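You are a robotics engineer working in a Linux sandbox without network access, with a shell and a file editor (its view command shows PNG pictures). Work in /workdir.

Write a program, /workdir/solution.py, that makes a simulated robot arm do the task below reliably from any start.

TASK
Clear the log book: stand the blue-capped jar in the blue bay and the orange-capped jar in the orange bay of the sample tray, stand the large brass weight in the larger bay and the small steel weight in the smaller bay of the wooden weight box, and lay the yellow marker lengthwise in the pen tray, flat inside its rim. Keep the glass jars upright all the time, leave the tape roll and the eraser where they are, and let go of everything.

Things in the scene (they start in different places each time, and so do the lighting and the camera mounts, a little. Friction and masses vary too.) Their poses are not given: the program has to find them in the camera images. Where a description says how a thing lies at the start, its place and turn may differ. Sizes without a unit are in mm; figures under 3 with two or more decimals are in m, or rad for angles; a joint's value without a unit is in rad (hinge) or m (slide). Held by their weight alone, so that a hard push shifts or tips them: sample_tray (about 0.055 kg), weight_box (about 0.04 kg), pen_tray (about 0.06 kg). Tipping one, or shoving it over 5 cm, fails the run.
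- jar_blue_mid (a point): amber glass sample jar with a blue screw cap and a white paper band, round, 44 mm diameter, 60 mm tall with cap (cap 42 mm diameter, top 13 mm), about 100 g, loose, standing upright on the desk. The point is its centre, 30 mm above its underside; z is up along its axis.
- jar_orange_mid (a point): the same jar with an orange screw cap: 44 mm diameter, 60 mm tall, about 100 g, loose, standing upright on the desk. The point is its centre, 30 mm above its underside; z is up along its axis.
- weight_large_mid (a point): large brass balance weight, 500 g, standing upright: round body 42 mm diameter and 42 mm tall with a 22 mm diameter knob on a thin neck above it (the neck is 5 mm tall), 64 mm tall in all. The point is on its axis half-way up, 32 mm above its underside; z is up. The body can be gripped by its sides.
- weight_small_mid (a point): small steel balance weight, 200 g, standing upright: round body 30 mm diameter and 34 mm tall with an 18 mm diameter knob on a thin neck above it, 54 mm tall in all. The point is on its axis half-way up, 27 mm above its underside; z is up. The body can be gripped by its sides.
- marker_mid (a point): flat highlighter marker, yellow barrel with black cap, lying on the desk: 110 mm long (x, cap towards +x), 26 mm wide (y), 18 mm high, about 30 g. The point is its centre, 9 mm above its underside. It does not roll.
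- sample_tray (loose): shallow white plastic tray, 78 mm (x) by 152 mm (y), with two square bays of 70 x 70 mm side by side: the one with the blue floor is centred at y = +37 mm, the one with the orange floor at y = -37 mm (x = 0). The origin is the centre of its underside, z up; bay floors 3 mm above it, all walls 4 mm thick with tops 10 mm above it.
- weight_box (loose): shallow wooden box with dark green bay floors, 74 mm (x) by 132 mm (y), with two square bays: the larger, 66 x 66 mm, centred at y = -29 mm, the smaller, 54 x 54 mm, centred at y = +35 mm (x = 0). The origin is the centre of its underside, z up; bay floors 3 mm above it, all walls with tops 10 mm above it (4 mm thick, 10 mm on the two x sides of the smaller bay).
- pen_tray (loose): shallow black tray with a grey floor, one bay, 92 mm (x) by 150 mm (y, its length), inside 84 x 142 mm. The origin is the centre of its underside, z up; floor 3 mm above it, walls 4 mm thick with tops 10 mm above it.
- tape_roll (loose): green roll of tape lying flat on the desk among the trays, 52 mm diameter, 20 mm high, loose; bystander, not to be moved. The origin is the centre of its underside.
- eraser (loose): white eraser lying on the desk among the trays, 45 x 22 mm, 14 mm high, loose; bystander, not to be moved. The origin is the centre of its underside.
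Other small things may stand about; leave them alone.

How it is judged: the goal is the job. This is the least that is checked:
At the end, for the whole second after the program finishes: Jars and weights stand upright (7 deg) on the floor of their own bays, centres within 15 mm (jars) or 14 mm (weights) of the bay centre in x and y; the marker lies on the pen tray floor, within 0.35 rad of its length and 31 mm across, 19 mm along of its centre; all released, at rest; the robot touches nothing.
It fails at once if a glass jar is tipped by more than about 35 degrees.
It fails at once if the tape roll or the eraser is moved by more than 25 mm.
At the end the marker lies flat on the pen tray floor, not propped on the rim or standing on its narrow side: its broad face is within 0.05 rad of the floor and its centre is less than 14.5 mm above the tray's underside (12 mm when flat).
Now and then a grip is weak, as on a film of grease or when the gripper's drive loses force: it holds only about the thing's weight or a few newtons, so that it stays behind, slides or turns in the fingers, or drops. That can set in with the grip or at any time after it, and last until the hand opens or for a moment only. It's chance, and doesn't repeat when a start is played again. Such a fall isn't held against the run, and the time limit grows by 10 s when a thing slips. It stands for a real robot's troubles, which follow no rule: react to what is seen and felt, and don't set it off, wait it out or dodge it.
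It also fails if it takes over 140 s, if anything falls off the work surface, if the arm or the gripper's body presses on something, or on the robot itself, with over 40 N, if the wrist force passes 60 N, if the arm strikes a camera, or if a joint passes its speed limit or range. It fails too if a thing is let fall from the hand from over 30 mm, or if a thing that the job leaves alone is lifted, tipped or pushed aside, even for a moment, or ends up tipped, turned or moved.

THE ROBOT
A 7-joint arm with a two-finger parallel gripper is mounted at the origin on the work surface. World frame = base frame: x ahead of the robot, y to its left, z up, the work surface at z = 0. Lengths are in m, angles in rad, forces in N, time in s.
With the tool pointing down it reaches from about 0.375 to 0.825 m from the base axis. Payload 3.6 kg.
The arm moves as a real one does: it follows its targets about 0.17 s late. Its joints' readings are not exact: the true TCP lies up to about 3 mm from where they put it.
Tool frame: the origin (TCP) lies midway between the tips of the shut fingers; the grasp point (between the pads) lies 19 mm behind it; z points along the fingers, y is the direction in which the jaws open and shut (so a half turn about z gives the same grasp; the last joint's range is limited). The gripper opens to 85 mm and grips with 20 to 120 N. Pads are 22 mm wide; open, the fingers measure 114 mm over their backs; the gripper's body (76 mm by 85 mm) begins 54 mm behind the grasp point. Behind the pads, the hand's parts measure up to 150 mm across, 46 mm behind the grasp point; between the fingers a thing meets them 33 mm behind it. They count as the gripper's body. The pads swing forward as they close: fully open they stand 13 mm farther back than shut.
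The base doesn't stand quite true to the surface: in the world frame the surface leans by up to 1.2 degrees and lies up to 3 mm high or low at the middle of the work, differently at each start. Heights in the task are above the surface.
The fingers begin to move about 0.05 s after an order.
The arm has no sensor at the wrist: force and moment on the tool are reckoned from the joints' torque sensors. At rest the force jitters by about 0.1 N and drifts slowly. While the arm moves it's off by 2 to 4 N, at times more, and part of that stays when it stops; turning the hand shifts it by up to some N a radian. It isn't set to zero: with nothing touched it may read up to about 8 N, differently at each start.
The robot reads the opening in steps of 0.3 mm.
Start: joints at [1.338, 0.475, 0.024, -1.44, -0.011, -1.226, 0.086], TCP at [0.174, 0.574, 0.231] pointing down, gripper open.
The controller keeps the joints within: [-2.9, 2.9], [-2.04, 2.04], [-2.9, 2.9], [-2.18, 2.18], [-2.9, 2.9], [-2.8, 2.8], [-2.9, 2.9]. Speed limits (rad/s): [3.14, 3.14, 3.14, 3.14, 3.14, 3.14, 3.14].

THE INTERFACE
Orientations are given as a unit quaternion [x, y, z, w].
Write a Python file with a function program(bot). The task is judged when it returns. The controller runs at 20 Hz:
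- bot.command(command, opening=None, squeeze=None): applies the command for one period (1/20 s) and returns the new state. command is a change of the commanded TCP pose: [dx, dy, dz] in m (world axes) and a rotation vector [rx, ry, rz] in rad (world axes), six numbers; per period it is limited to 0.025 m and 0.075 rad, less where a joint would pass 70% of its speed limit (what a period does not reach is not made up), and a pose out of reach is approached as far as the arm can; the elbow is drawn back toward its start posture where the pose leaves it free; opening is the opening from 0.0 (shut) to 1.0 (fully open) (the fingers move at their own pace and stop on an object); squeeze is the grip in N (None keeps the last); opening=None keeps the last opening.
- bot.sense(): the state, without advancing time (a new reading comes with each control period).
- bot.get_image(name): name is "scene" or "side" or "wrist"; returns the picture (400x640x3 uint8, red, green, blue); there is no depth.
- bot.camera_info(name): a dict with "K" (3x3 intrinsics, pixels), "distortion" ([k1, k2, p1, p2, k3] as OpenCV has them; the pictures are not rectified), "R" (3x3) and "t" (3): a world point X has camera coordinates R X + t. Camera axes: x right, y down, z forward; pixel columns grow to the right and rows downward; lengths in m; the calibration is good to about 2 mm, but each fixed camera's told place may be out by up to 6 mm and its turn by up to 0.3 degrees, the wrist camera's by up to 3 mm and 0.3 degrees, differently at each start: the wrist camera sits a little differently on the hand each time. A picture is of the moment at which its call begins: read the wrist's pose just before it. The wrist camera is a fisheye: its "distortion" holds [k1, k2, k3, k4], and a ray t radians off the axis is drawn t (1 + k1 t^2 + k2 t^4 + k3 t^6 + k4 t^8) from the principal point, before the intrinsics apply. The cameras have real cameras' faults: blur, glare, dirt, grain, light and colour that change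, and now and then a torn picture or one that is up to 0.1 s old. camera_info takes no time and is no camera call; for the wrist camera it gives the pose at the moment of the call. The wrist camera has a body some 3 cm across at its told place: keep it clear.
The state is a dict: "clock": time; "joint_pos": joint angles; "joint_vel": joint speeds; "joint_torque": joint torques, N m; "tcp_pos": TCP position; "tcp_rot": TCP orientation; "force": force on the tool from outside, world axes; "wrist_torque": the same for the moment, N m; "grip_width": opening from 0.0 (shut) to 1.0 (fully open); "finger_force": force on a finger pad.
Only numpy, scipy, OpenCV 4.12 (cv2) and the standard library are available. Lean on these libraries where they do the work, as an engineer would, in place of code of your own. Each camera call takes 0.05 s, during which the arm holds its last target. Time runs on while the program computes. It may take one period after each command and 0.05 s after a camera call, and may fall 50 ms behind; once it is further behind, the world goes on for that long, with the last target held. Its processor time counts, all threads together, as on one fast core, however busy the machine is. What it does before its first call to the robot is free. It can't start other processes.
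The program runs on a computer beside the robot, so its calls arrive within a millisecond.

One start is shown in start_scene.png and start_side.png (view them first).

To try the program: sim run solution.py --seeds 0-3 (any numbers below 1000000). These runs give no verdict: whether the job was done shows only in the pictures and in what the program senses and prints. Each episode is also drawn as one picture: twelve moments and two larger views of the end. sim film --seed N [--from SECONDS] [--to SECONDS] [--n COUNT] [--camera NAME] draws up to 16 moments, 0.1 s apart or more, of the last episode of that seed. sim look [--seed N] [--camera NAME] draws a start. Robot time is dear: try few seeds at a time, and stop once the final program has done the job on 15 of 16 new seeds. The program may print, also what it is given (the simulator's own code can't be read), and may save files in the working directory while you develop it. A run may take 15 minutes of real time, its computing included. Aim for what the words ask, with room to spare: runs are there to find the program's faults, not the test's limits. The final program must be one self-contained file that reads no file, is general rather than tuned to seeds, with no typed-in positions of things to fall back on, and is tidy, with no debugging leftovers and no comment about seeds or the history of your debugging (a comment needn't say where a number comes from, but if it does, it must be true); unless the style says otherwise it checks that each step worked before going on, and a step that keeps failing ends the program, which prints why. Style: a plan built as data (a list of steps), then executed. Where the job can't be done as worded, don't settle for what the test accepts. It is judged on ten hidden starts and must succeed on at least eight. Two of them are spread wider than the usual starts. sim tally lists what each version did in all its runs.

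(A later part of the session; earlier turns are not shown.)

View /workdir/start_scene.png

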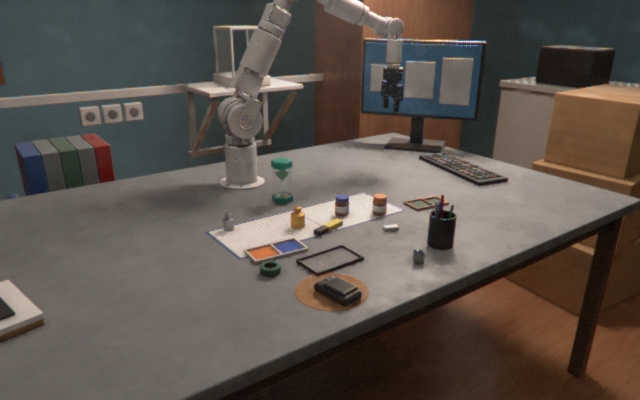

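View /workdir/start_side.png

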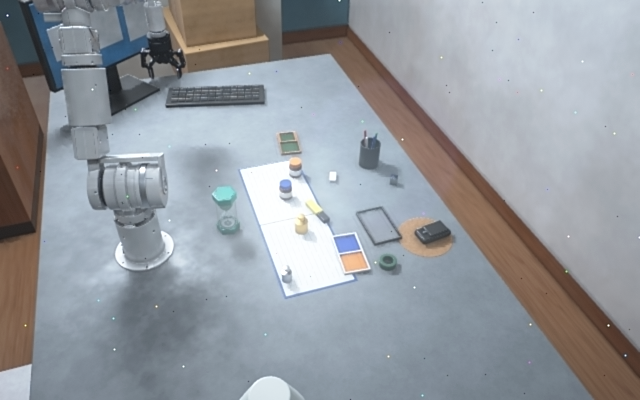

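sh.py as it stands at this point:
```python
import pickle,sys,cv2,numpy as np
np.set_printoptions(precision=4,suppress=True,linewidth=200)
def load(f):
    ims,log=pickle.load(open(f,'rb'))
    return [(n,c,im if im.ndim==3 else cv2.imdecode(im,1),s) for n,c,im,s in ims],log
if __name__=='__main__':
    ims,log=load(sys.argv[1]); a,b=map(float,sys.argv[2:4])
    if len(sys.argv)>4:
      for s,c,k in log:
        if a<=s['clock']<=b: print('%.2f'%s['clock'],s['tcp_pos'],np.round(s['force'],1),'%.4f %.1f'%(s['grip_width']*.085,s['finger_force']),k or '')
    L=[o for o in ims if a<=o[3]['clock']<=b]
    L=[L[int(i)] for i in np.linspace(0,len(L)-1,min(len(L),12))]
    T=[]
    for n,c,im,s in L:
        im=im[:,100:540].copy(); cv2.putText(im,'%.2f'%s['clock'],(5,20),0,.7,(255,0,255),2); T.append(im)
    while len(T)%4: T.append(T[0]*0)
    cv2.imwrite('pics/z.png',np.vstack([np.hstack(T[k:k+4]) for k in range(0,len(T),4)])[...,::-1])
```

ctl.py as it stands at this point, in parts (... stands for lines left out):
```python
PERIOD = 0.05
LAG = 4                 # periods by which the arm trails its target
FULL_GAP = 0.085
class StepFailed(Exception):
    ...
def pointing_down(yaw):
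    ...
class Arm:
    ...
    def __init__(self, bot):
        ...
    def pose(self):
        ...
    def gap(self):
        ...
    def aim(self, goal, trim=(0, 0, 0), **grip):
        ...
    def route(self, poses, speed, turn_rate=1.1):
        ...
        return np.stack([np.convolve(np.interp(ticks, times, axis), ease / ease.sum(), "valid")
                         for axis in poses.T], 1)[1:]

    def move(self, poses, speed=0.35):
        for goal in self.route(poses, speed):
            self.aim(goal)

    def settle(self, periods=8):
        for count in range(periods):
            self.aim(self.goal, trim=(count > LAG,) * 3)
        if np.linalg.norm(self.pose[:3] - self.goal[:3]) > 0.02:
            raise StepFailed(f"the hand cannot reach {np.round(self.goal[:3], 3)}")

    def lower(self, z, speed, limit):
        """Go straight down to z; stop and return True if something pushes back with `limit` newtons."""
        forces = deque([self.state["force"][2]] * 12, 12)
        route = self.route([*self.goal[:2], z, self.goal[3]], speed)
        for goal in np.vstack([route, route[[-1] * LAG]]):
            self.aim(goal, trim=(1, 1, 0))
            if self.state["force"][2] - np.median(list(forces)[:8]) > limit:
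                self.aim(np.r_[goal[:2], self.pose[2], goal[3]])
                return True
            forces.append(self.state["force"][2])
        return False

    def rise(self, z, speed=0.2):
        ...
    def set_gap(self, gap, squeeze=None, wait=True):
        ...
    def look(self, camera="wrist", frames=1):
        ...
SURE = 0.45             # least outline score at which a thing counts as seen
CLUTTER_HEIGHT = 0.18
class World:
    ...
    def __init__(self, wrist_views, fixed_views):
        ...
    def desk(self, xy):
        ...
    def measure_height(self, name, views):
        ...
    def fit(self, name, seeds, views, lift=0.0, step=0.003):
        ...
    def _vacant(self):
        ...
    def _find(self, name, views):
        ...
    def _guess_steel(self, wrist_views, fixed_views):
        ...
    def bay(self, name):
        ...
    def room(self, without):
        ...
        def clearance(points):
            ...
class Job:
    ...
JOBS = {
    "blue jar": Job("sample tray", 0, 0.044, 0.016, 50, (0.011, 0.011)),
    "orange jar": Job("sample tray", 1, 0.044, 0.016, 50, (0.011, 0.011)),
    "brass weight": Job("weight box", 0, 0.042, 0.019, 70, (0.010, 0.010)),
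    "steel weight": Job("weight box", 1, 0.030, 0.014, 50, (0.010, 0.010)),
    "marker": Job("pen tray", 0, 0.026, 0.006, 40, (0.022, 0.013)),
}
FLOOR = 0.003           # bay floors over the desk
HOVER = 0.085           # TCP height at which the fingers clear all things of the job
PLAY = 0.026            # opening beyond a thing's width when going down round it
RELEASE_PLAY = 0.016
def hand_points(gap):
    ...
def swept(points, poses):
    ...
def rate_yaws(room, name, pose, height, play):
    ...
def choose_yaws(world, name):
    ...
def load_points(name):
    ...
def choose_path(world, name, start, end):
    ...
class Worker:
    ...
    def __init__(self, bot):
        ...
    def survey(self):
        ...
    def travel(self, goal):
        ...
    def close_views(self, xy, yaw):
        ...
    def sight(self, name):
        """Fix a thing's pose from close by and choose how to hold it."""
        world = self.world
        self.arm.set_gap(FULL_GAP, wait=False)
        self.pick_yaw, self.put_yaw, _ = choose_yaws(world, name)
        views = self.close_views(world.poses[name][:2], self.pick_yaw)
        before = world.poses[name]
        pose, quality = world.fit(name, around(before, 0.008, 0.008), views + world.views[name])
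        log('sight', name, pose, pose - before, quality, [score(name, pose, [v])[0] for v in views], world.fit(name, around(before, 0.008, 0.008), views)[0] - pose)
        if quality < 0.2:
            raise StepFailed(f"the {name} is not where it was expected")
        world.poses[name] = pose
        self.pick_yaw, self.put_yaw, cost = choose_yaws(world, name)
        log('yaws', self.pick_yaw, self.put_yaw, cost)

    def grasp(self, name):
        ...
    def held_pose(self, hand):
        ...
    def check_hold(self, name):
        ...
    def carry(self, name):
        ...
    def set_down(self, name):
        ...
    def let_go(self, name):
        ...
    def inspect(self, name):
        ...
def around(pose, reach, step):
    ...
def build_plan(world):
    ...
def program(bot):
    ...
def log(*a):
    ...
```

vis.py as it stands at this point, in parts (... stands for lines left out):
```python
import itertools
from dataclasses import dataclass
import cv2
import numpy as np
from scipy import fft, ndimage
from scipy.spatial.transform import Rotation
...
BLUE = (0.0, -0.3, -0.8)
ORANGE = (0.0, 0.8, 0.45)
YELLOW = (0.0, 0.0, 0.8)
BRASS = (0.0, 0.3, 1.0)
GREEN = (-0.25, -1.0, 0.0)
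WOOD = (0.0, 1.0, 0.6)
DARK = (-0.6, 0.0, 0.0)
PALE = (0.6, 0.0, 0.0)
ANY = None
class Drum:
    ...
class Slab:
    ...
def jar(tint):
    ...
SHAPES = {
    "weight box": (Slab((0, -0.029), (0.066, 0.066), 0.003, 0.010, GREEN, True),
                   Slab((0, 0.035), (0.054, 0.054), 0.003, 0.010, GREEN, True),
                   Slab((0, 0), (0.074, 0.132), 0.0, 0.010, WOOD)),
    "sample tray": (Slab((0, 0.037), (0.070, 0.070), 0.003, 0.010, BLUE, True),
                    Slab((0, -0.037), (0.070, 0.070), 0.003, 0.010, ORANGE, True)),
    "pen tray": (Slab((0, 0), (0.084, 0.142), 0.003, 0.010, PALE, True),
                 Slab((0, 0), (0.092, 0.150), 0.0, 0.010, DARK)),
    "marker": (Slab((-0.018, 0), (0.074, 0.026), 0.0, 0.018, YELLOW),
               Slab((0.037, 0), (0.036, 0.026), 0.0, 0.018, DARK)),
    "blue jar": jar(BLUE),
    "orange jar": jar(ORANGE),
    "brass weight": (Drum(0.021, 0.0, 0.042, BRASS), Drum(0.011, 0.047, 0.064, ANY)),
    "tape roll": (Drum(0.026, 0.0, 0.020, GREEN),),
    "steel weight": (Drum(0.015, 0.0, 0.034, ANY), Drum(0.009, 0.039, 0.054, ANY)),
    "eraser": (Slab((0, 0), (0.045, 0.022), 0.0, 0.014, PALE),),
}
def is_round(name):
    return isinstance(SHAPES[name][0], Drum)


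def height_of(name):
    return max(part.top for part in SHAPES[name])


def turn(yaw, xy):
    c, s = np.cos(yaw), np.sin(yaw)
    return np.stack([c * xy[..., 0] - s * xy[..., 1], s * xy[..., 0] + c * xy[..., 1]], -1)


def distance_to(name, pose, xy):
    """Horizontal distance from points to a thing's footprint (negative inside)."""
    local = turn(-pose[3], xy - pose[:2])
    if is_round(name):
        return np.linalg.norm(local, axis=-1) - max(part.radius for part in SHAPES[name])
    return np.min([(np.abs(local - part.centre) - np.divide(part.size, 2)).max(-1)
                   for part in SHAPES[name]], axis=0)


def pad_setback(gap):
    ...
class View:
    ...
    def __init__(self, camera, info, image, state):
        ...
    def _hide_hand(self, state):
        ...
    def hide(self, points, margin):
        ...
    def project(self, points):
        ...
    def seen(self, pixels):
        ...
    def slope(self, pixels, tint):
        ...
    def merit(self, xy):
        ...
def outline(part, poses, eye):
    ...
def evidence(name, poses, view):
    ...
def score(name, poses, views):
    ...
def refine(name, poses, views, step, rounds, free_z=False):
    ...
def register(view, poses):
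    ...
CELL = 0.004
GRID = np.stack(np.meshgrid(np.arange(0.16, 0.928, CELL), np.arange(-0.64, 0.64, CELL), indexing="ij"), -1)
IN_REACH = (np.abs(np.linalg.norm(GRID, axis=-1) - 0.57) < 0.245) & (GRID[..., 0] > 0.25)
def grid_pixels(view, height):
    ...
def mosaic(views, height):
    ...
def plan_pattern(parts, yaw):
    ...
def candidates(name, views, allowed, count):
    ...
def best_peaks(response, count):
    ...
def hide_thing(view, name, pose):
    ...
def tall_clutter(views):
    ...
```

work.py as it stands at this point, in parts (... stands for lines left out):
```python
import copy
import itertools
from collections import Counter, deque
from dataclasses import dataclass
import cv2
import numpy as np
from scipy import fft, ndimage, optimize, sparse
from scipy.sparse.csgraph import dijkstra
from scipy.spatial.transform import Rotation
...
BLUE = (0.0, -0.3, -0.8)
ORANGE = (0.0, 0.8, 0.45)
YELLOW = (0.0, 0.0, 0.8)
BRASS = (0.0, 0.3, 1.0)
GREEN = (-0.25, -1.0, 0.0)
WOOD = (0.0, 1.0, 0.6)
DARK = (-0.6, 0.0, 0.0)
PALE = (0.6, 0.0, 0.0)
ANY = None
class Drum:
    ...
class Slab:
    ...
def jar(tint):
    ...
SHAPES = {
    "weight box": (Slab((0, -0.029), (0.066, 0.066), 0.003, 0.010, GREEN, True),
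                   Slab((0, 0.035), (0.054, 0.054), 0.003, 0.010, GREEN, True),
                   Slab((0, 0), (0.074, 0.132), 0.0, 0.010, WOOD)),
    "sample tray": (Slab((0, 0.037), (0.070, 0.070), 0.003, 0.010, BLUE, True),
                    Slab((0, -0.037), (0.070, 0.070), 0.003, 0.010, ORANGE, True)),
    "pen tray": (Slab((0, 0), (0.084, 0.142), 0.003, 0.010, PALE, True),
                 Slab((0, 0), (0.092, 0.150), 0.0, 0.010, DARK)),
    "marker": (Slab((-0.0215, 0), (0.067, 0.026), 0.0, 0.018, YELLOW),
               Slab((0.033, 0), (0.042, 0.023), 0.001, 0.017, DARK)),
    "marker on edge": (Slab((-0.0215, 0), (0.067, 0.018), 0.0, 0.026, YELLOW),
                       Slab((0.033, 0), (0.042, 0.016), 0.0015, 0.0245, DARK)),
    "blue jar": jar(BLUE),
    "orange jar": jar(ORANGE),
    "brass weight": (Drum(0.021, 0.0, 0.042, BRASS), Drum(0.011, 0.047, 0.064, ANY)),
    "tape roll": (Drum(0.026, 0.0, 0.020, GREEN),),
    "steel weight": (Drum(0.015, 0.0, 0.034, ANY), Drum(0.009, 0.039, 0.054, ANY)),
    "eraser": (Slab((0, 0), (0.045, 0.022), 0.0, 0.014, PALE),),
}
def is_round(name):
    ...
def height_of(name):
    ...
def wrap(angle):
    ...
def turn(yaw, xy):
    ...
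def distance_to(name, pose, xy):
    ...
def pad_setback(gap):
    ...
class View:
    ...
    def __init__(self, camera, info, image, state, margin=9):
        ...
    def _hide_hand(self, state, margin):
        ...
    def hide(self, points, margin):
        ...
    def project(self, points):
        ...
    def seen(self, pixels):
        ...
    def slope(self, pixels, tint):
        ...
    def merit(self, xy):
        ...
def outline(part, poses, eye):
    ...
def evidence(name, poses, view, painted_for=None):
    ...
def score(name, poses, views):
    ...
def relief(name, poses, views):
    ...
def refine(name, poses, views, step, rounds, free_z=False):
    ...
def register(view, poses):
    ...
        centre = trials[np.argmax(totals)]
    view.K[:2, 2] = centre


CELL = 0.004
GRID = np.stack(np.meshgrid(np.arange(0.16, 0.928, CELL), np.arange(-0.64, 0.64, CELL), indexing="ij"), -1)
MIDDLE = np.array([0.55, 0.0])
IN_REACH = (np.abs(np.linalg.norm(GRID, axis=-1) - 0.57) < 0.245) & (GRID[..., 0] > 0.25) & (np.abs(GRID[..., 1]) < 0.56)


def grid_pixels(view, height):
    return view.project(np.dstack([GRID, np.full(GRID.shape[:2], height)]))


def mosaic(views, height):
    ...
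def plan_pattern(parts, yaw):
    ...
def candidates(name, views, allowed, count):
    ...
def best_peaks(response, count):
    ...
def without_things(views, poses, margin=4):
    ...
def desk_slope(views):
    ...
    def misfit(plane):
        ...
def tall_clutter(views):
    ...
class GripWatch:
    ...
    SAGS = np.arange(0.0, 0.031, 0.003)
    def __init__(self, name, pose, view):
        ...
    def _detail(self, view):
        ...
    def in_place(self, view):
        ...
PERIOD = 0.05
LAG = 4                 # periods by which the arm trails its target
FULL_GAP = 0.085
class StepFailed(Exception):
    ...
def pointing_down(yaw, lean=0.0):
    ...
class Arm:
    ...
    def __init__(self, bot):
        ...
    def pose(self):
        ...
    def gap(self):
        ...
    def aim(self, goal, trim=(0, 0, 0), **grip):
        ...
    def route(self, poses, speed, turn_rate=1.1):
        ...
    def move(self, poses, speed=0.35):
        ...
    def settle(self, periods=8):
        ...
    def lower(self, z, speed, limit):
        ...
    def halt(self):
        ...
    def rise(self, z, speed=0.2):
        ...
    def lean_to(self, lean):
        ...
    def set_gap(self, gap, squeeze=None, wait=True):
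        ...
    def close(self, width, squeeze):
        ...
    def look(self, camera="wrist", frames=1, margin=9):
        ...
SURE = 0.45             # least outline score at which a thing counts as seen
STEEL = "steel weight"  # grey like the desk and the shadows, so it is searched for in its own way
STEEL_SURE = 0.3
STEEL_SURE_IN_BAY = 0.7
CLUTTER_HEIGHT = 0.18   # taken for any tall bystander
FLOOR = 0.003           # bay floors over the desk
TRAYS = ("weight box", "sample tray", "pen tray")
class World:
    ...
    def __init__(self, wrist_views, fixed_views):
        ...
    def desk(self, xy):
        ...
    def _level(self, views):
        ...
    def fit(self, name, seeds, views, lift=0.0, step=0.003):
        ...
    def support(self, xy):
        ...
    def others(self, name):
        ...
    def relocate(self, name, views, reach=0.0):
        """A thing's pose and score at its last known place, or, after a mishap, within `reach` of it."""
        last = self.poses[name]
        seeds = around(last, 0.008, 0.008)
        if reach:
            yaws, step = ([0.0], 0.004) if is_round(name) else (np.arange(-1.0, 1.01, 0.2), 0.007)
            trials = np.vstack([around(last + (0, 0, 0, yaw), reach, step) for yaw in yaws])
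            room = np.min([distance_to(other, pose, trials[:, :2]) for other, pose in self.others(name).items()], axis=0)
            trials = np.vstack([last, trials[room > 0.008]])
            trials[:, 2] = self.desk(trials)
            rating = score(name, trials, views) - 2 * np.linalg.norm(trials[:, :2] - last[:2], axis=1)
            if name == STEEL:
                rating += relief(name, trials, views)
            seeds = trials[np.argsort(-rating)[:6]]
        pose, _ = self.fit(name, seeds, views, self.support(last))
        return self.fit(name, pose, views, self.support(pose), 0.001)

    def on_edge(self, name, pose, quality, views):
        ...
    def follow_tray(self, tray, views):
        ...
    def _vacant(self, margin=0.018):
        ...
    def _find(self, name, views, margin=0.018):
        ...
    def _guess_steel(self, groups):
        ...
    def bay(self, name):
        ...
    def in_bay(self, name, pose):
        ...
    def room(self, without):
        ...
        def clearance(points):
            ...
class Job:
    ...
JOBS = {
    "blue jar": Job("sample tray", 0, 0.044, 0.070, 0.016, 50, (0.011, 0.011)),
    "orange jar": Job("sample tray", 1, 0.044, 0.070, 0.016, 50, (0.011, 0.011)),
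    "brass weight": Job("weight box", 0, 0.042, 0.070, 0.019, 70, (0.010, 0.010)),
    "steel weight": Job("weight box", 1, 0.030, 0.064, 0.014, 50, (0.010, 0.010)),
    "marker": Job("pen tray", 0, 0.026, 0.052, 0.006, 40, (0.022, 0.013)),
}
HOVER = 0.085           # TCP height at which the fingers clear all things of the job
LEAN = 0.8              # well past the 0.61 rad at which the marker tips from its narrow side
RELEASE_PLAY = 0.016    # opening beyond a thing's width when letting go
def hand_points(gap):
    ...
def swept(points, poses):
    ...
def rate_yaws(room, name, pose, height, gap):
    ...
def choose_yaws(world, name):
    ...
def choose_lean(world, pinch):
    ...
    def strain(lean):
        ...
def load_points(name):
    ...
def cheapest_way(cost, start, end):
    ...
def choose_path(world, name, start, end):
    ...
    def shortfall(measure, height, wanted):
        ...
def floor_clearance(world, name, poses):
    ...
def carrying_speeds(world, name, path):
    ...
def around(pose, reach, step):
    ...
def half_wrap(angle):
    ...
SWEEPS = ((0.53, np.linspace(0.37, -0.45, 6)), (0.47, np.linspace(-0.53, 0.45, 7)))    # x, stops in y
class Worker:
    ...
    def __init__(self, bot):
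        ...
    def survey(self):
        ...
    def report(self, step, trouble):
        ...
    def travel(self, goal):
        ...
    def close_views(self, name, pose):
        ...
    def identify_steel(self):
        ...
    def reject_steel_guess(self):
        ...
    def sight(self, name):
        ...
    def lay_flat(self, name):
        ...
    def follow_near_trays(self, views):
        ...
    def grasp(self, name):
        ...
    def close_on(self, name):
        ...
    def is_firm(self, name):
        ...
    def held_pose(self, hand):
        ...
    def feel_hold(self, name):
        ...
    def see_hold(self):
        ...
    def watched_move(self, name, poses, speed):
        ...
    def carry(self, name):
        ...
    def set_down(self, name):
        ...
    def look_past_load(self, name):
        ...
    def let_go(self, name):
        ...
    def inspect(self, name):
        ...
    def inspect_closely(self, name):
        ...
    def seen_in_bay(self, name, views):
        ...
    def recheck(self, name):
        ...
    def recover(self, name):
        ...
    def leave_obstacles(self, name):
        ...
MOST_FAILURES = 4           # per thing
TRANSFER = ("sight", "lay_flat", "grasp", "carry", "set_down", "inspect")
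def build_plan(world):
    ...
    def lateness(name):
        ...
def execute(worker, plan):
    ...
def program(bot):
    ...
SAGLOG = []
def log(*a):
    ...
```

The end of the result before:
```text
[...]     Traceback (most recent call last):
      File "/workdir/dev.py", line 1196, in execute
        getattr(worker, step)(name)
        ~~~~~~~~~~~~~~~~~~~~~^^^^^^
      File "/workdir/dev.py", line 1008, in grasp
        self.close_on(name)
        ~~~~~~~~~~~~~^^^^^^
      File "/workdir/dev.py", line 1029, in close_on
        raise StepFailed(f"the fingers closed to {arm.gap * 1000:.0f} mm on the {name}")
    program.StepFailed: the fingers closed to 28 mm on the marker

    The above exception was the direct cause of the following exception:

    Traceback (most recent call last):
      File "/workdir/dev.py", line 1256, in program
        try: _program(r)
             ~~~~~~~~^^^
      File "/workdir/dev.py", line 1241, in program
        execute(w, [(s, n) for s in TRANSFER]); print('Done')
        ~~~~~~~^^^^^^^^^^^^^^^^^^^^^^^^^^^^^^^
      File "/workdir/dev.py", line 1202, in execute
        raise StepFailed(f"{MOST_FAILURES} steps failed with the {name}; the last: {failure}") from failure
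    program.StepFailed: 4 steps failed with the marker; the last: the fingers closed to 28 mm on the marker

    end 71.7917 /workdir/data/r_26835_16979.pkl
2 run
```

```bash
cd /workdir; python3 sh.py data/r_26835_16979.pkl 37 72 1 | awk '{gsub(/[\[\]]/,""); if ($7>14 || $7<-14 || $5>14|| $5<-14||$6>14||$6<-14) print}' | awk 'NR%3==1' | head -30; cat work.py | sed -n '/^# -* planning/,$p'
```

```text
44.96  0.5379 -0.0922  0.0281  3.1  5.1 15.7 -0.0000 7.6 
45.11  0.5369 -0.0919  0.0317  5.2  6.3 32.9 0.0130 14.9 
# ------------------------------------------------------------------ planning

@dataclass(frozen=True)
class Job:
    tray: str
    bay: int            # which part of the tray's shape
    width: float        # across the jaws
    opening: float      # when going down round the thing
    grip_height: float  # of the TCP over the thing's underside
    squeeze: float
    slack: tuple        # allowed distance from the bay's centre in the tray's x and y


JOBS = {
    "blue jar": Job("sample tray", 0, 0.044, 0.070, 0.016, 50, (0.011, 0.011)),
    "orange jar": Job("sample tray", 1, 0.044, 0.070, 0.016, 50, (0.011, 0.011)),
    "brass weight": Job("weight box", 0, 0.042, 0.070, 0.019, 70, (0.010, 0.010)),
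    "steel weight": Job("weight box", 1, 0.030, 0.064, 0.014, 50, (0.010, 0.010)),
    "marker": Job("pen tray", 0, 0.026, 0.052, 0.006, 40, (0.022, 0.013)),
}
HOVER = 0.085           # TCP height at which the fingers clear all things of the job
LEAN = 0.8              # well past the 0.61 rad at which the marker tips from its narrow side
RELEASE_PLAY = 0.016    # opening beyond a thing's width when letting go


def hand_points(gap):
    """Points on the outside of the hand: (x, y, height over the TCP), a little low to be safe."""
    half = gap / 2
    rings = [(0.011, half + 0.015, -0.002), (0.011, half, -0.002), (0.013, half + 0.018, 0.030),
             (0.018, half + 0.033, 0.048), (0.018, half + 0.010, 0.048), (0.038, 0.043, 0.066),
             (0.038, 0.0, 0.066), (0.050, 0.050, 0.130)]
    points = [(sx * x, sy * y, z) for x, y, z in rings for sx in (1, -1) for sy in (1, -1)]
    return np.array(points + [(x, y, 0.115) for x in (0.07, 0.097) for y in (-0.02, 0.02)])


def swept(points, poses):
    """Points fixed to the hand, at each of several poses."""
    return np.dstack([poses[:, None, :2] + turn(poses[:, 3:], points[None, :, :2]), poses[:, 2:3] + points[:, 2]])


def rate_yaws(room, name, pose, height, gap):
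    """The hand's possible yaws over a thing at `pose`, and the cost of each: tight room is dear."""
    bearing = np.arctan2(pose[1], pose[0])
    if is_round(name):
        yaws = bearing + np.arange(-1.9, 1.91, 0.1)
    else:
        yaws = bearing + wrap(pose[3] - bearing + np.array([0, np.pi]))
        yaws = yaws[np.abs(yaws - bearing) < 2.5]
    poses = np.c_[np.tile([*pose[:2], height], (len(yaws), 1)), yaws]
    clearance = room(swept(hand_points(gap), poses)).min(1)
    return yaws, 8 * np.maximum(1 - clearance / 0.03, 0) ** 2 + 0.15 * (yaws - bearing) ** 2


def choose_yaws(world, name):
    """Yaws for picking a thing up and for setting it down, and their cost."""
    job = JOBS[name]
    pick, pick_cost = rate_yaws(world.room([name]), name, world.poses[name], job.grip_height, job.opening)
    put, put_cost = rate_yaws(world.room([name, job.tray]), name, world.bay(name),
                              job.grip_height + FLOOR, job.width + RELEASE_PLAY)
    cost = pick_cost[:, None] + put_cost + 0.15 * np.abs(pick[:, None] - put)
    i, j = np.unravel_index(cost.argmin(), cost.shape)
    return pick[i], put[j], pick_cost[i]


def choose_lean(world, pinch):
    """The side to lean the hand to over the marker: one with room, where the wrist stays in easy reach."""
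    room = world.room(["marker", "pen tray"])
    place = np.array([pinch - (0, 0, world.desk(pinch), 0)])
    leans = [lean for lean in (LEAN, -LEAN)
             if room(swept(Rotation.from_euler("x", lean).apply(hand_points(0.024)), place)).min() > 0.008]
    if not leans:
        raise StepFailed("there is no room to lay the marker over")

    def strain(lean):
        wrist = pinch[:3] - pointing_down(pinch[3], lean).apply([0, 0, 0.3])
        return abs(np.hypot(*wrist[:2]) - 0.62)
    return min(leans, key=strain)


def load_points(name):
    """Points round the underside of a held thing, in the terms of `hand_points`."""
    if is_round(name):
        xy = turn(np.arange(8) * np.pi / 4, np.array([JOBS[name].width / 2, 0.0]))
    else:
        xy = np.array(list(itertools.product(np.linspace(-0.055, 0.055, 5), (-0.013, 0.013))))
    return np.c_[xy, np.full(len(xy), -JOBS[name].grip_height)]


def cheapest_way(cost, start, end):
    """Points along the cheapest way over a cost map on the grid, smoothed."""
    cost, places = cost[::2, ::2], GRID[::2, ::2].reshape(-1, 2)
    index = np.arange(cost.size).reshape(cost.shape)
    here = np.tile(index[1:-1, 1:-1].ravel(), 4)
    there = np.concatenate([np.roll(index, step, (0, 1))[1:-1, 1:-1].ravel() for step in ((0, 1), (1, 0), (1, 1), (1, -1))])
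    weights = (cost.flat[here] + cost.flat[there]) * np.linalg.norm(places[here] - places[there], axis=1)
    first, last = (np.linalg.norm(places - xy, axis=1).argmin() for xy in (start, end))
    graph = sparse.csr_matrix((weights, (here, there)), (cost.size, cost.size))
    _, towards_end = dijkstra(graph, directed=False, indices=last, return_predecessors=True)
    nodes = [first]
    while nodes[-1] != last:
        nodes.append(towards_end[nodes[-1]])
    way = ndimage.gaussian_filter1d(places[nodes], 1.5, axis=0, mode="nearest")
    return np.vstack([start, way[1:-1], end])


def choose_path(world, name, start, end):
    """The lowest clear, level path for a held thing, over bare desk where it can be, so that a
    thing that slips has not far to fall and nothing to fall on."""
    job = JOBS[name]
    room = world.room([name, job.tray])
    floor_room = world.room([name])
    load = load_points(name)
    body = np.vstack([hand_points(job.width), load - (0, 0, 0.010)])
    radius = np.hypot(*load[:, :2].T).max()

    def shortfall(measure, height, wanted):
        return np.maximum(wanted - measure(np.dstack([GRID, np.full(GRID.shape[:2], height)])), 0) / 0.01

    reach = np.linalg.norm(GRID, axis=-1)
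    base_cost = (1 + np.minimum(shortfall(floor_room, 0.0, radius + 0.02), 1.5)
                 + np.maximum(np.abs(reach - 0.575) - 0.185, 0) ** 2 / 0.01 ** 2)
    for lift in (0.024, 0.034, 0.080, CLUTTER_HEIGHT + 0.02):
        cost = (base_cost + 2 * shortfall(room, lift - 0.010, max(radius, job.width / 2 + 0.015) + 0.028) ** 2
                + 0.3 * shortfall(room, lift + 0.1, 0.12) ** 2)
        way = cheapest_way(cost, start[:2], end[:2])
        along = np.r_[0, np.cumsum(np.linalg.norm(np.diff(way, axis=0), axis=1) + 1e-6)]
        path = np.c_[way, np.full(len(way), lift + job.grip_height), np.interp(along, along[[0, -1]], [start[3], end[3]])]
        clearance = room(swept(body, path)).min(1)
        needed = np.minimum.reduce([np.full(len(path), 0.014), clearance[0] - 0.004 + 0.15 * along,
                                    clearance[-1] - 0.004 + 0.15 * (along[-1] - along)])
        log('lift', lift, clearance.min(), clearance[0], clearance[-1], along[-1])
        if (clearance >= needed).all() and along[-1] < 0.3 + 1.5 * np.hypot(*(end - start)[:2]):
            path[:, 2] += world.desk(path)
            return path
    raise StepFailed(f"there is no clear path for the {name}")


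def floor_clearance(world, name, poses):
    """How far a held thing is from all else on the desk (negative: over it), at each of the hand's poses."""
    rim = swept(load_points(name), poses)[..., :2]
    return np.min([distance_to(other, pose, rim).min(1) for other, pose in world.poses.items() if other != name], axis=0)


def carrying_speeds(world, name, path):
    """Slow before and over anything that the thing would be dragged against if it slid down."""
    along = np.r_[0, np.cumsum(np.linalg.norm(np.diff(path[:, :2], axis=0), axis=1))]
    crossing = floor_clearance(world, name, path) < 0.002
    crossing[-1] = True
    ahead = np.minimum.accumulate(np.where(crossing, along, np.inf)[::-1])[::-1] - along
    return np.interp(ahead, (0.015, 0.11), (0.07, 0.2))


def around(pose, reach, step):
    """Copies of a pose on a square lattice about it."""
    span = np.arange(-reach, reach + step / 2, step)
    return pose + np.array([(x, y, 0, 0) for x in span for y in span])


def half_wrap(angle):
    return wrap(2 * angle) / 2


# --------------------------------------------------------------------- steps

SWEEPS = ((0.53, np.linspace(0.37, -0.45, 6)), (0.47, np.linspace(-0.53, 0.45, 7)))    # x, stops in y


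class Worker:
    """The steps of the plan. Each checks its own effect and raises StepFailed otherwise."""

    def __init__(self, bot):
        self.arm = Arm(bot)
        self.world = None
        self.pick_yaw = self.put_yaw = 0.0
        self.held = None            # pose of the held thing relative to the hand
        self.held_gap = 0.0
        self.watch = self.path = None
        self.edge_pose = None       # of the marker, while it stands on its narrow side
        self.mishaps = Counter()    # failed steps for each thing
        self.passed = {}            # where each thing was when it passed inspection
        self.gripped = set()        # things that have been in the fingers

    def survey(self):
        """Sweep the wrist camera along the desk and find everything; sweep back if something is missing."""
        arm = self.arm
        fixed = [arm.look(camera, frames=3) for camera in ("scene", "side")]
        views = []
        for x, stops in SWEEPS:
            arm.rise(0.22)
            for y in stops:
                arm.move([x, y, 0.26, np.pi / 2], 0.4)
                arm.settle(6)
                views.append(arm.look())
            try:
                self.world = World(views, fixed)
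                log('plane', self.world.plane)
                self.identify_steel()
                return
            except StepFailed as failure:
                self.report("survey", failure)
        raise StepFailed("the survey failed twice")

    def report(self, step, trouble):
        print(f"{self.arm.state['clock']:.1f} s, {step}: {trouble}")

    def travel(self, goal):
        """Bring the empty hand to a pose, above whatever stands on the way."""
        arm = self.arm
        line = np.linspace(arm.goal, goal, 40)
        line[:, 2] -= self.world.desk(line)
        clearance = self.world.room([])(swept(hand_points(FULL_GAP), line)).min(1)
        if clearance.min() < min(0.012, clearance[0], clearance[-1]):
            top = max(CLUTTER_HEIGHT + 0.02, arm.goal[2])
            arm.rise(top)
            arm.move([*goal[:2], top, goal[3]])
        arm.move(goal)

    def close_views(self, name, pose):
        """Pictures of a thing from the side (both sides for the steel weight), then from right above."""
        yaw = choose_yaws(self.world, name)[0]
        above = np.r_[pose[:2], self.world.desk(pose) + HOVER, yaw]
        sideways = np.r_[turn(np.arctan2(pose[1], pose[0]), np.array([0, 0.07])), 0, 0]
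        asides = sorted((above + sign * sideways + (0, 0, 0.04, 0) for sign in (1, -1)),
                        key=lambda goal: np.linalg.norm(goal[:2] - self.arm.goal[:2]))
        views = []
        for goal in asides[:2 if name == STEEL else 1] + [above]:
            self.travel(goal)
            self.arm.settle()
            views.append(self.arm.look())
        return views

    def identify_steel(self):
        """Tell the steel weight from shadows by close looks at the likeliest places."""
        world, name, found = self.world, STEEL, []
        for rating, guess in world.steel_guesses:
            if any(np.hypot(*(guess - pose)[:2]) < 0.025 for _, pose in found):
                continue
            world.poses[name] = guess
            views = without_things(self.close_views(name, guess), world.others(name))
            pose, quality = world.relocate(name, views)
            standing = relief(name, pose, views)[0]
            log('guess', pose, rating, quality, standing)
            found.append((standing * rating * (standing > 0.12 and quality >= STEEL_SURE), pose))
            if standing > 0.25 or (len(found) >= 3 and any(merit for merit, _ in found)):
                break
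        merit, world.poses[name] = max(found, key=lambda pair: pair[0], default=(0, world.poses[name]))
        if not merit:
            raise StepFailed(f"the {name} is at none of the places that looked like it")

    def reject_steel_guess(self):
        """Nothing could be gripped where the steel weight was thought to be: try the other places."""
        world = self.world
        world.steel_guesses = [(rating, guess) for rating, guess in world.steel_guesses
                               if np.hypot(*(guess - world.poses[STEEL])[:2]) > 0.025]
        self.identify_steel()

    def sight(self, name):
        """Fix a thing's pose from close by and choose how to hold it."""
        world = self.world
        self.arm.set_gap(FULL_GAP, wait=False)
        views = self.close_views(name, world.poses[name])
        before = world.poses[name]
        if self.mishaps[name]:
            self.follow_near_trays(views)
        pose, quality = world.relocate(name, views, 0.04 * self.mishaps[name])
        log('sight', name, pose, pose - before, quality, [score(name, pose, [v])[0] for v in views], relief(name, pose, views))
        if quality < (STEEL_SURE if name == STEEL else SURE):
            raise StepFailed(f"the {name} is not seen {'upright' if is_round(name) else 'flat'} where it should be")
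        self.edge_pose = world.on_edge(name, pose, quality, views) if self.mishaps[name] else None
        world.poses[name] = pose
        self.pick_yaw, self.put_yaw, cost = choose_yaws(world, name)
        log('yaws', self.pick_yaw, self.put_yaw, cost)

    def lay_flat(self, name):
        """If the marker has fallen onto its narrow side: pinch its top, lean it past its balance and let it fall flat."""
        arm, pose = self.arm, self.edge_pose
        if pose is None:
            return
        self.report("lay_flat", "the marker stands on its narrow side")
        yaw = self.pick_yaw + half_wrap(pose[3] - self.pick_yaw)
        pinch = np.r_[pose[:2], pose[2] + 0.016, yaw]
        lean = choose_lean(self.world, pinch)
        arm.set_gap(0.045, wait=False)
        arm.move(pinch + (0, 0, 0.03, 0), 0.15)
        arm.settle(6)
        blocked = arm.lower(pinch[2], 0.05, 8.0)
        if not blocked:
            arm.close(0.018, JOBS[name].squeeze)
        log('pinch', arm.gap, lean)
        if blocked or abs(arm.gap - 0.017) > 0.003:
            raise StepFailed("the marker's narrow side could not be pinched")
        arm.rise(pinch[2] + 0.012, 0.08)
        arm.lean_to(lean)
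        log('lean touch', arm.lower(pinch[2] - 0.004, 0.015, 4.0), arm.pose[2] - pinch[2])
        arm.set_gap(0.024)
        arm.move(arm.goal - np.r_[pointing_down(yaw, lean).apply([0, 0, 0.035]), 0], 0.06)
        arm.rise(pose[2] + HOVER + 0.02)
        arm.lean_to(0.0)
        self.sight(name)
        if self.edge_pose is not None:
            raise StepFailed("the marker did not fall flat")

    def follow_near_trays(self, views):
        for tray in TRAYS:
            if distance_to(tray, self.world.poses[tray], self.arm.goal[:2]) < 0.06:
                self.world.follow_tray(tray, views)

    def grasp(self, name):
        arm, job, pose = self.arm, JOBS[name], self.world.poses[name]
        arm.set_gap(job.opening, wait=False)
        arm.move([*pose[:2], pose[2] + height_of(name) + 0.015, self.pick_yaw], 0.15)
        arm.settle(6)
        if arm.lower(pose[2] + job.grip_height, 0.06, 8.0):
            log('BUMP', arm.pose[2] - pose[2])
            arm.rise(arm.goal[2] + 0.002)
            if arm.goal[2] > pose[2] + job.grip_height + 0.010:
                raise StepFailed(f"the fingers met something on the way down to the {name}")
        self.close_on(name)
        hand = arm.pose
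        start = np.r_[hand[:2], pose[2], pose[3] - half_wrap(pose[3] - hand[3])]
        view = arm.look(margin=1)
        poses, scores = refine(name, around(start, 0.003, 0.003), [view], 0.001, 4)
        seen = poses[scores.argmax()]
        # The offset seen includes the camera's own error, which the picture of the bay will share.
        # It is noisy, so it is averaged with the offset expected: centred between the pads.
        expected = turn(-hand[3], pose[:2] - hand[:2]) * (1, 0)
        offset = (turn(-hand[3], seen[:2] - hand[:2]) + expected) / 2
        self.held = np.r_[offset, pose[2] - hand[2], start[3] - hand[3]]
        self.held_gap, self.watch = arm.gap, GripWatch(name, seen, view)
        log('held', self.held, scores.max())

    def close_on(self, name):
        """Take hold; a grip that is felt to be weak is opened and taken again."""
        arm, job = self.arm, JOBS[name]
        for _ in range(3):
            arm.close(job.width, job.squeeze)
            log('grip', arm.gap, arm.state['finger_force'], arm.state['force'], arm.state['clock'])
            if not -0.004 < arm.gap - job.width < 0.0015:
                raise StepFailed(f"the fingers closed to {arm.gap * 1000:.0f} mm on the {name}")
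            self.gripped.add(name)
            if self.is_firm(name):
                return
            self.report("grasp", f"the grip on the {name} is weak")
            arm.set_gap(job.opening)
        raise StepFailed(f"the grip on the {name} stays weak")

    def is_firm(self, name):
        return self.arm.state["finger_force"] > 0.75 * JOBS[name].squeeze

    def held_pose(self, hand):
        return np.r_[hand[:2] + turn(hand[3], self.held[:2]), hand[2:] + self.held[2:]]

    def feel_hold(self, name):
        if not self.is_firm(name) or abs(self.arm.gap - self.held_gap) > 0.003:
            raise StepFailed(f"the grip on the {name} gave way")

    def see_hold(self):
        """One picture of the held thing; True if it sits where it was gripped."""
        return self.watch.in_place(self.arm.look(margin=1))

    def watched_move(self, name, poses, speed):
        """Move a held thing, feeling the grip every period and looking at it every fourth."""
        route = self.arm.route(poses, speed, 0.7)
        for count, goal in enumerate(route, 2):
            if count % 4:
                self.arm.aim(goal)
            elif not self.see_hold():
                self.arm.halt()
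                if not self.see_hold():
                    raise StepFailed(f"the {name} moved in the fingers")
                log('FALSE ALARM')
                return self.watched_move(name, route[count - 2:], speed=0.08)
            self.feel_hold(name)
        self.arm.aim(route[-1])

    def carry(self, name):
        """Lift the thing and bring it over its bay, slowly where it would land on something."""
        arm, world = self.arm, self.world
        SAGLOG.clear()
        self.path = None
        self.path = path = choose_path(world, name, arm.goal, np.r_[world.bay(name)[:3], self.put_yaw])
        try:
            self.feel_hold(name)
            self.watched_move(name, path[0], 0.08)
            self.watched_move(name, path, carrying_speeds(world, name, path))
            arm.settle(6)
            if not (self.see_hold() or self.see_hold()):
                raise StepFailed(f"the {name} moved in the fingers")
        finally:
            log('sags', ' '.join(SAGLOG))

    def set_down(self, name):
        """Line the thing up with its bay, both seen in one picture, and lower it until it is felt to land."""
        arm, world, job = self.arm, self.world, JOBS[name]
        if not any(world.follow_tray(job.tray, self.look_past_load(name)) for _ in range(2)):
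            raise StepFailed(f"the {job.tray} is not seen under the {name}")
        bay = world.bay(name)
        yaw = self.put_yaw + (0 if is_round(name) else half_wrap(bay[3] - self.put_yaw - self.held[3]))
        landing = bay[2] - self.held[2]
        arm.move([*(bay[:2] - turn(yaw, self.held[:2])), landing + 0.010, yaw], 0.08)
        felt = arm.lower(landing - 0.010, 0.015, 4.0)
        log('touch', felt, arm.pose[2] - landing, arm.state['force'], arm.state['finger_force'])
        self.let_go(name)

    def look_past_load(self, name):
        return without_things([self.arm.look()], {name: self.held_pose(self.arm.pose)})

    def let_go(self, name):
        arm = self.arm
        if self.held is not None:
            self.world.poses[name] = self.held_pose(arm.pose)
        self.held = None
        arm.set_gap(max(arm.gap, JOBS[name].width + RELEASE_PLAY))
        arm.rise(self.world.desk(arm.goal) + HOVER + 0.02, 0.15)

    def inspect(self, name):
        """See that the thing stands or lies in its bay: from where the hand is, and in doubt from the side too."""
        self.arm.set_gap(FULL_GAP, wait=False)
        self.arm.settle(5)
        if not self.seen_in_bay(name, [self.arm.look()]):
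            self.inspect_closely(name)

    def inspect_closely(self, name):
        if not self.seen_in_bay(name, self.close_views(name, self.world.poses[name])):
            raise StepFailed(f"the {name} is not seen well inside its bay")

    def seen_in_bay(self, name, views):
        world = self.world
        if not world.follow_tray(JOBS[name].tray, views):
            return False
        pose, quality = world.relocate(name, views)
        log('INSPECT', name, turn(-world.bay(name)[3] + np.pi / 2, pose[:2] - world.bay(name)[:2]), quality, half_wrap(pose[3] - world.bay(name)[3]) * (name == 'marker'), self.arm.state['clock'])
        if quality < (STEEL_SURE_IN_BAY if name == STEEL else SURE) or not world.in_bay(name, pose):
            return False
        if world.on_edge(name, pose, quality, views) is not None:
            raise StepFailed("the marker stands on its narrow side")
        world.poses[name] = self.passed[name] = pose
        return True

    def recheck(self, name):
        """Inspect a thing again if its tray has moved since."""
        if np.hypot(*(self.world.poses[name] - self.passed[name])[:2]) > 0.010:
            self.inspect_closely(name)

    def recover(self, name):
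        """After a failed step: put down whatever is still held, clear of any rim, and lift the hand."""
        arm, world = self.arm, self.world
        arm.halt()
        if self.held is not None:
            log('recover', arm.gap, arm.state['finger_force'], arm.pose)
            if abs(arm.gap - self.held_gap) < 0.003 and self.path is not None:
                self.leave_obstacles(name)
            if arm.gap > 0.012:
                landing = world.desk(arm.goal) + world.support(arm.goal) - self.held[2]
                if not arm.lower(min(landing + 0.008, arm.goal[2]), 0.06, 6.0):
                    arm.lower(landing - 0.003, 0.02, 4.0)
        if self.held is not None or arm.goal[2] < world.desk(arm.goal) + HOVER - 0.005:
            self.let_go(name)
        arm.lean_to(0.0)

    def leave_obstacles(self, name):
        """Follow the carrying path to the nearest point with nothing under the thing. One that has
        slid down and is not lying on something would push what is ahead, so it only goes back."""
        arm, world, path = self.arm, self.world, self.path
        slid = not (self.see_hold() and self.see_hold())
        self.follow_near_trays(self.look_past_load(name))
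        clearance = floor_clearance(world, name, path)
        clear = clearance > 0.004
        clear[0], clear[-1] = True, world.in_bay(name, self.held_pose(path[-1]))
        distances = np.linalg.norm(path[:, :2] - arm.goal[:2], axis=1)
        here = distances.argmin()
        if slid and clearance[here] > -0.008:
            clear[here + 1:] = False
        nearest = np.where(clear, distances, np.inf).argmin()
        log('leave', slid, clearance[here], distances[nearest], here, nearest, len(path))
        if here == nearest or (slid and distances[nearest] > 0.04):
            return
        for goal in arm.route(path[np.linspace(here, nearest, abs(nearest - here) + 1).astype(int)], 0.08):
            if abs(arm.gap - self.held_gap) > 0.003:
                break
            arm.aim(goal)
        arm.settle(LAG)


# ---------------------------------------------------------------------- plan

MOST_FAILURES = 4           # per thing
TRANSFER = ("sight", "lay_flat", "grasp", "carry", "set_down", "inspect")


def build_plan(world):
    """A list of (step, thing). Short ways go first, crowded things wait for room, and the marker,
    which is gripped lowest, goes last."""
    def lateness(name):
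        return name == "marker", choose_yaws(world, name)[2] > 2, np.hypot(*(world.bay(name) - world.poses[name])[:2])

    order = sorted(JOBS, key=lateness)
    return [(step, name) for name in order for step in TRANSFER] + [("recheck", name) for name in order]


def execute(worker, plan):
    """Run the steps in order. After a failed one the thing is put down and its transfer is planned anew."""
    while plan:
        step, name = plan.pop(0)
        try:
            getattr(worker, step)(name)
        except StepFailed as failure:
            worker.report(step, failure)
            worker.mishaps[name] += 1
            worker.recover(name)
            if worker.mishaps[name] >= MOST_FAILURES:
                raise StepFailed(f"{MOST_FAILURES} steps failed with the {name}; the last: {failure}") from failure
            if name == STEEL and name not in worker.gripped:
                worker.reject_steel_guess()
            landed = step == "carry" and worker.world.in_bay(name, worker.world.poses[name])
            plan = ([(again, name) for again in (("inspect",) if landed else TRANSFER)]
                    + [entry for entry in plan if entry[1] != name or entry[0] not in TRANSFER])


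def program(bot):
    worker = Worker(bot)
    try:
        worker.survey()
        execute(worker, build_plan(worker.world))
        print("Done: all five things were seen in their places.")
    except StepFailed as failure:
        print(f"Stopped: {failure}")


SAGLOG = []
def log(*a):
    with np.printoptions(precision=4, suppress=True, linewidth=200):
        print(*[f'{x:.4f}' if isinstance(x, (float, np.floating)) else np.array(x) if isinstance(x, list) else x for x in a])
```

```bash
cd /workdir; cat > e5.py <<'E'
exec(open('ed.py').read())
between("    def settle","    def lower",'''    def settle(self, periods=8):
        """Let the arm come to rest, for longer if it has to work off an error first."""
        for count in range(1, 45):
            twist = Rotation.from_quat(self.state["tcp_rot"]) * pointing_down(self.goal[3], self.lean).inv()
            if count > LAG + 1:
                self.sent_rot = twist ** 0.12 * self.sent_rot
            self.aim(self.goal, trim=(count > LAG + 1,) * 3)
            miss = np.linalg.norm(self.pose[:3] - self.goal[:3])
            if count >= periods and miss < 0.007 and twist.magnitude() < 0.03:
                return
        if miss > 0.02:
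            raise StepFailed(f"the hand cannot reach {np.round(self.goal[:3], 3)}")

''')
between("        line = np.linspace(arm.goal, goal, 40)","    def close_views",'''        line = np.linspace(arm.goal, goal, 40)
        reach = np.hypot(*line[:, :2].T)
        line[:, :2] *= np.maximum(1, min(reach[0], reach[-1], 0.46) / reach)[:, None]
        over_desk = line - self.world.desk(line)[:, None] * (0, 0, 1, 0)
        clearance = self.world.room([])(swept(hand_points(FULL_GAP), over_desk)).min(1)
        if clearance.min() < min(0.012, clearance[0], clearance[-1]):
            line[:, 2] = max(CLUTTER_HEIGHT + 0.02, arm.goal[2])
            arm.rise(line[0, 2])
            arm.move(line)
            arm.move(goal)
        else:
            arm.move(line)

''')
rep("above whatever stands on the way.","wide of the base and above whatever stands on the way.")
rep("def choose_lean",'''def choose_opening(world, name, yaw):
    """The usual opening for going down round a thing, or less where the fingers would lack room."""
    job, room = JOBS[name], world.room([name])
    hand = np.array([[*world.poses[name][:2], job.grip_height, yaw]])
    openings = np.linspace(job.opening, job.width + 0.014, 4)
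    return next((gap for gap in openings if room(swept(hand_points(gap), hand)).min() > CELL), openings[-1])


def choose_lean''')
between("        if not blocked:\n","        arm.set_gap(0.024)",'''        if blocked:
            raise StepFailed("the fingers met something on the way down to the marker")
        self.close_on(name, 0.018, 0.040)
        arm.rise(pinch[2] + 0.012, 0.08)
        arm.lean_to(lean)
        if arm.gap > 0.012 and arm.lower(pinch[2] - 0.004, 0.015, 4.0):
            arm.rise(arm.goal[2] + 0.003)
''')
rep("blocked = arm.lower(pinch[2], 0.05, 8.0)\n        if blocked:","if arm.lower(pinch[2], 0.05, 8.0):")
rep("arm.set_gap(0.045, wait=False)","arm.set_gap(0.040, wait=False)")
rep('''"""If the marker has fallen onto its narrow side: pinch its top, lean it past its balance and let it fall flat."""''','''"""If the marker has fallen onto its narrow side: pinch its top, lean it over and let it settle flat."""''')
between("    def grasp(","        hand = arm.pose\n        start",'''    def grasp(self, name):
        """Go down round the thing, take hold, and note how it sits in the hand."""
        arm, world, job = self.arm, self.world, JOBS[name]
        pose = world.poses[name]
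        opening = choose_opening(world, name, self.pick_yaw)
        height = pose[2] + job.grip_height
        if world.support(pose):
            height = max(height, world.desk(pose) + RIM + 0.003)
        log('opening', opening)
        arm.set_gap(opening, wait=False)
        arm.move([*pose[:2], pose[2] + height_of(name) + 0.015, self.pick_yaw], 0.15)
        arm.settle(6)
        if arm.lower(height, 0.06, 8.0):
            self.report("grasp", f"the fingers touched something beside the {name}")
            arm.rise(arm.goal[2] + 0.002)
            if arm.goal[2] > pose[2] + job.grip_height + 0.010:
                raise StepFailed(f"the fingers cannot get down to the {name}")
        self.close_on(name, job.width, opening)
''')
rep("def close_on(self, name):","def close_on(self, name, width, opening):")
rep("arm.close(job.width, job.squeeze)","arm.close(width, job.squeeze)")
rep("arm.gap - job.width < 0.0015","arm.gap - width < 0.0015")
rep("arm.set_gap(job.opening)","arm.set_gap(opening)")
rep("TRAYS = (","RIM = 0.010             # tray walls over the desk\nTRAYS = (")
rep("        self.held_gap, self.watch = arm.gap, GripWatch(name, seen, view)","        self.held_gap, self.watch, self.path = arm.gap, GripWatch(name, seen, view), None")
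between("        SAGLOG.clear()","    def set_down",'''        self.path = choose_path(world, name, arm.goal, np.r_[world.bay(name)[:3], self.put_yaw])
        self.feel_hold(name)
        self.watched_move(name, self.path[0], 0.08)
        self.watched_move(name, self.path, carrying_speeds(world, name, self.path))
        arm.settle(6)
        if not (self.see_hold() or self.see_hold()):
            raise StepFailed(f"the {name} moved in the fingers")

''')
rep("        felt = arm.lower(landing - 0.010, 0.015, 4.0)\n","""        if not arm.lower(landing - 0.010, 0.015, 4.0):
            self.report("set_down", f"the {name} was not felt to land")
""")
rep("        world.poses[name] = self.passed[name] = pose\n","""        world.poses[name] = self.passed[name] = pose
        off_centre = 1000 * np.hypot(*(pose - world.bay(name))[:2])
        self.report("inspect", f"the {name} is in its bay, {off_centre:.0f} mm off centre")
""")
rep("def report(self, step, trouble)","def report(self, step, news)"); rep("{step}: {trouble}","{step}: {news}")
rep("        before = world.poses[name]\n","")
rep("self.pick_yaw, self.put_yaw, cost =","self.pick_yaw, self.put_yaw, _ =")
rep('''def half_wrap(angle):
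    return wrap(2 * angle) / 2


''','')
rep("def turn(yaw",'''def half_wrap(angle):
    return wrap(2 * angle) / 2


def turn(yaw''')
i=s.index("def around"); j=s.index("# -----",i); a=s[i:j]; s=s[:i]+s[j:]
rep("def distance_to",a+"def distance_to")
rep('''    there = np.concatenate([np.roll(index, step, (0, 1))[1:-1, 1:-1].ravel() for step in ((0, 1), (1, 0), (1, 1), (1, -1))])''','''    there = np.concatenate([np.roll(index, step, (0, 1))[1:-1, 1:-1].ravel()
                            for step in ((0, 1), (1, 0), (1, 1), (1, -1))])''')
rep('''        path = np.c_[way, np.full(len(way), lift + job.grip_height), np.interp(along, along[[0, -1]], [start[3], end[3]])]''','''        yaws = np.interp(along, along[[0, -1]], [start[3], end[3]])
        path = np.c_[way, np.full(len(way), lift + job.grip_height), yaws]''')
rep('''    return np.min([distance_to(other, pose, rim).min(1) for other, pose in world.poses.items() if other != name], axis=0)''','''    return np.min([distance_to(other, pose, rim).min(1)
                   for other, pose in world.poses.items() if other != name], axis=0)''')
rep('''            room = np.min([distance_to(other, pose, trials[:, :2]) for other, pose in self.others(name).items()], axis=0)''','''            room = np.min([distance_to(*other, trials[:, :2]) for other in self.others(name).items()], axis=0)''')
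rep('''IN_REACH = (np.abs(np.linalg.norm(GRID, axis=-1) - 0.57) < 0.245) & (GRID[..., 0] > 0.25) & (np.abs(GRID[..., 1]) < 0.56)''','''IN_REACH = ((np.abs(np.linalg.norm(GRID, axis=-1) - 0.57) < 0.245)
            & (GRID[..., 0] > 0.25) & (np.abs(GRID[..., 1]) < 0.56))''')
s=s[:s.index("\n\nSAGLOG = []")]
import re
s=''.join(l for l in s.splitlines(True) if not re.match(r'\s*(log\(|SAGLOG)',l))
s='''"""Clear the log book: jars into the sample tray, weights into the weight box, marker into the pen tray.

Things are found by fitting their known outlines to the edges in several pictures at once. After a
survey with the wrist camera, the plan (a list of steps) moves them one by one: sight, grasp, carry
low while the grip is felt and watched, set down by touch, inspect. A failed step has the thing put
down and tried again; repeated failure ends the program with the reason.

A pose is (x, y, z, yaw) in the world frame: of a thing's underside, or of the hand's TCP.
"""
'''+s
open('solution.py','w').write(s)
E
python3 e5.py; awk 'length>120{print FILENAME": "FNR}' solution.py; python3 -m pyflakes solution.py 2>&1 | head; wc -l solution.py; time sim run solution.py --seeds 100-103
```

```text
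solution.py: 372
1233 solution.py
seed 100: ran (112.23 s, 6.83 s of it while the program computed)
  peaks (forces smoothed over 0.04 s; joint_speed as a share of its limit): {'wrist_N': 27.11, 'joint_speed': 0.47}
  printed:
    31.3 s, inspect: the orange jar is in its bay, 1 mm off centre
    45.1 s, inspect: the blue jar is in its bay, 2 mm off centre
    52.5 s, carry: the grip on the brass weight gave way
    68.0 s, inspect: the brass weight is in its bay, 3 mm off centre
    76.8 s, carry: the grip on the steel weight gave way
    96.3 s, inspect: the steel weight is in its bay, 9 mm off centre
    110.9 s, inspect: the marker is in its bay, 3 mm off centre
    Done: all five things were seen in their places.
seed 101: ran (89.78 s, 5.42 s of it while the program computed)
  peaks (forces smoothed over 0.04 s; joint_speed as a share of its limit): {'wrist_N': 16.3, 'joint_speed': 0.47}
  printed:
    31.2 s, inspect: the steel weight is in its bay, 2 mm off centre
    45.5 s, inspect: the blue jar is in its bay, 1 mm off centre
    59.5 s, inspect: the orange jar is in its bay, 3 mm off centre
    73.7 s, inspect: the brass weight is in its bay, 4 mm off centre
    88.5 s, inspect: the marker is in its bay, 2 mm off centre
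    Done: all five things were seen in their places.
seed 102: ran (91.99 s, 5.84 s of it while the program computed)
  peaks (forces smoothed over 0.04 s; joint_speed as a share of its limit): {'wrist_N': 19.48, 'joint_speed': 0.39}
  printed:
    30.1 s, inspect: the blue jar is in its bay, 2 mm off centre
    44.8 s, inspect: the steel weight is in its bay, 1 mm off centre
    60.7 s, inspect: the orange jar is in its bay, 2 mm off centre
    75.8 s, inspect: the brass weight is in its bay, 7 mm off centre
    90.7 s, inspect: the marker is in its bay, 0 mm off centre
    Done: all five things were seen in their places.
seed 103: ran (89.53 s, 5.88 s of it while the program computed)
  peaks (forces smoothed over 0.04 s; joint_speed as a share of its limit): {'wrist_N': 21.72, 'joint_speed': 0.47}
  printed:
    25.8 s, carry: the grip on the blue jar gave way
    30.1 s, inspect: the blue jar is in its bay, 2 mm off centre
    45.1 s, inspect: the steel weight is in its bay, 0 mm off centre
    58.8 s, inspect: the brass weight is in its bay, 0 mm off centre
    73.3 s, inspect: the orange jar is in its bay, 2 mm off centre
    88.2 s, inspect: the marker is in its bay, 3 mm off centre
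    Done: all five things were seen in their places.
seed 100 drawn, picture: /workdir/pics/film_38_100.png
seed 101 drawn, picture: /workdir/pics/film_38_101.png
seed 102 drawn, picture: /workdir/pics/film_38_102.png
seed 103 drawn, picture: /workdir/pics/film_38_103.png
4 run

real	4m33.992s
user	0m0.039s
sys	0m0.000s
```

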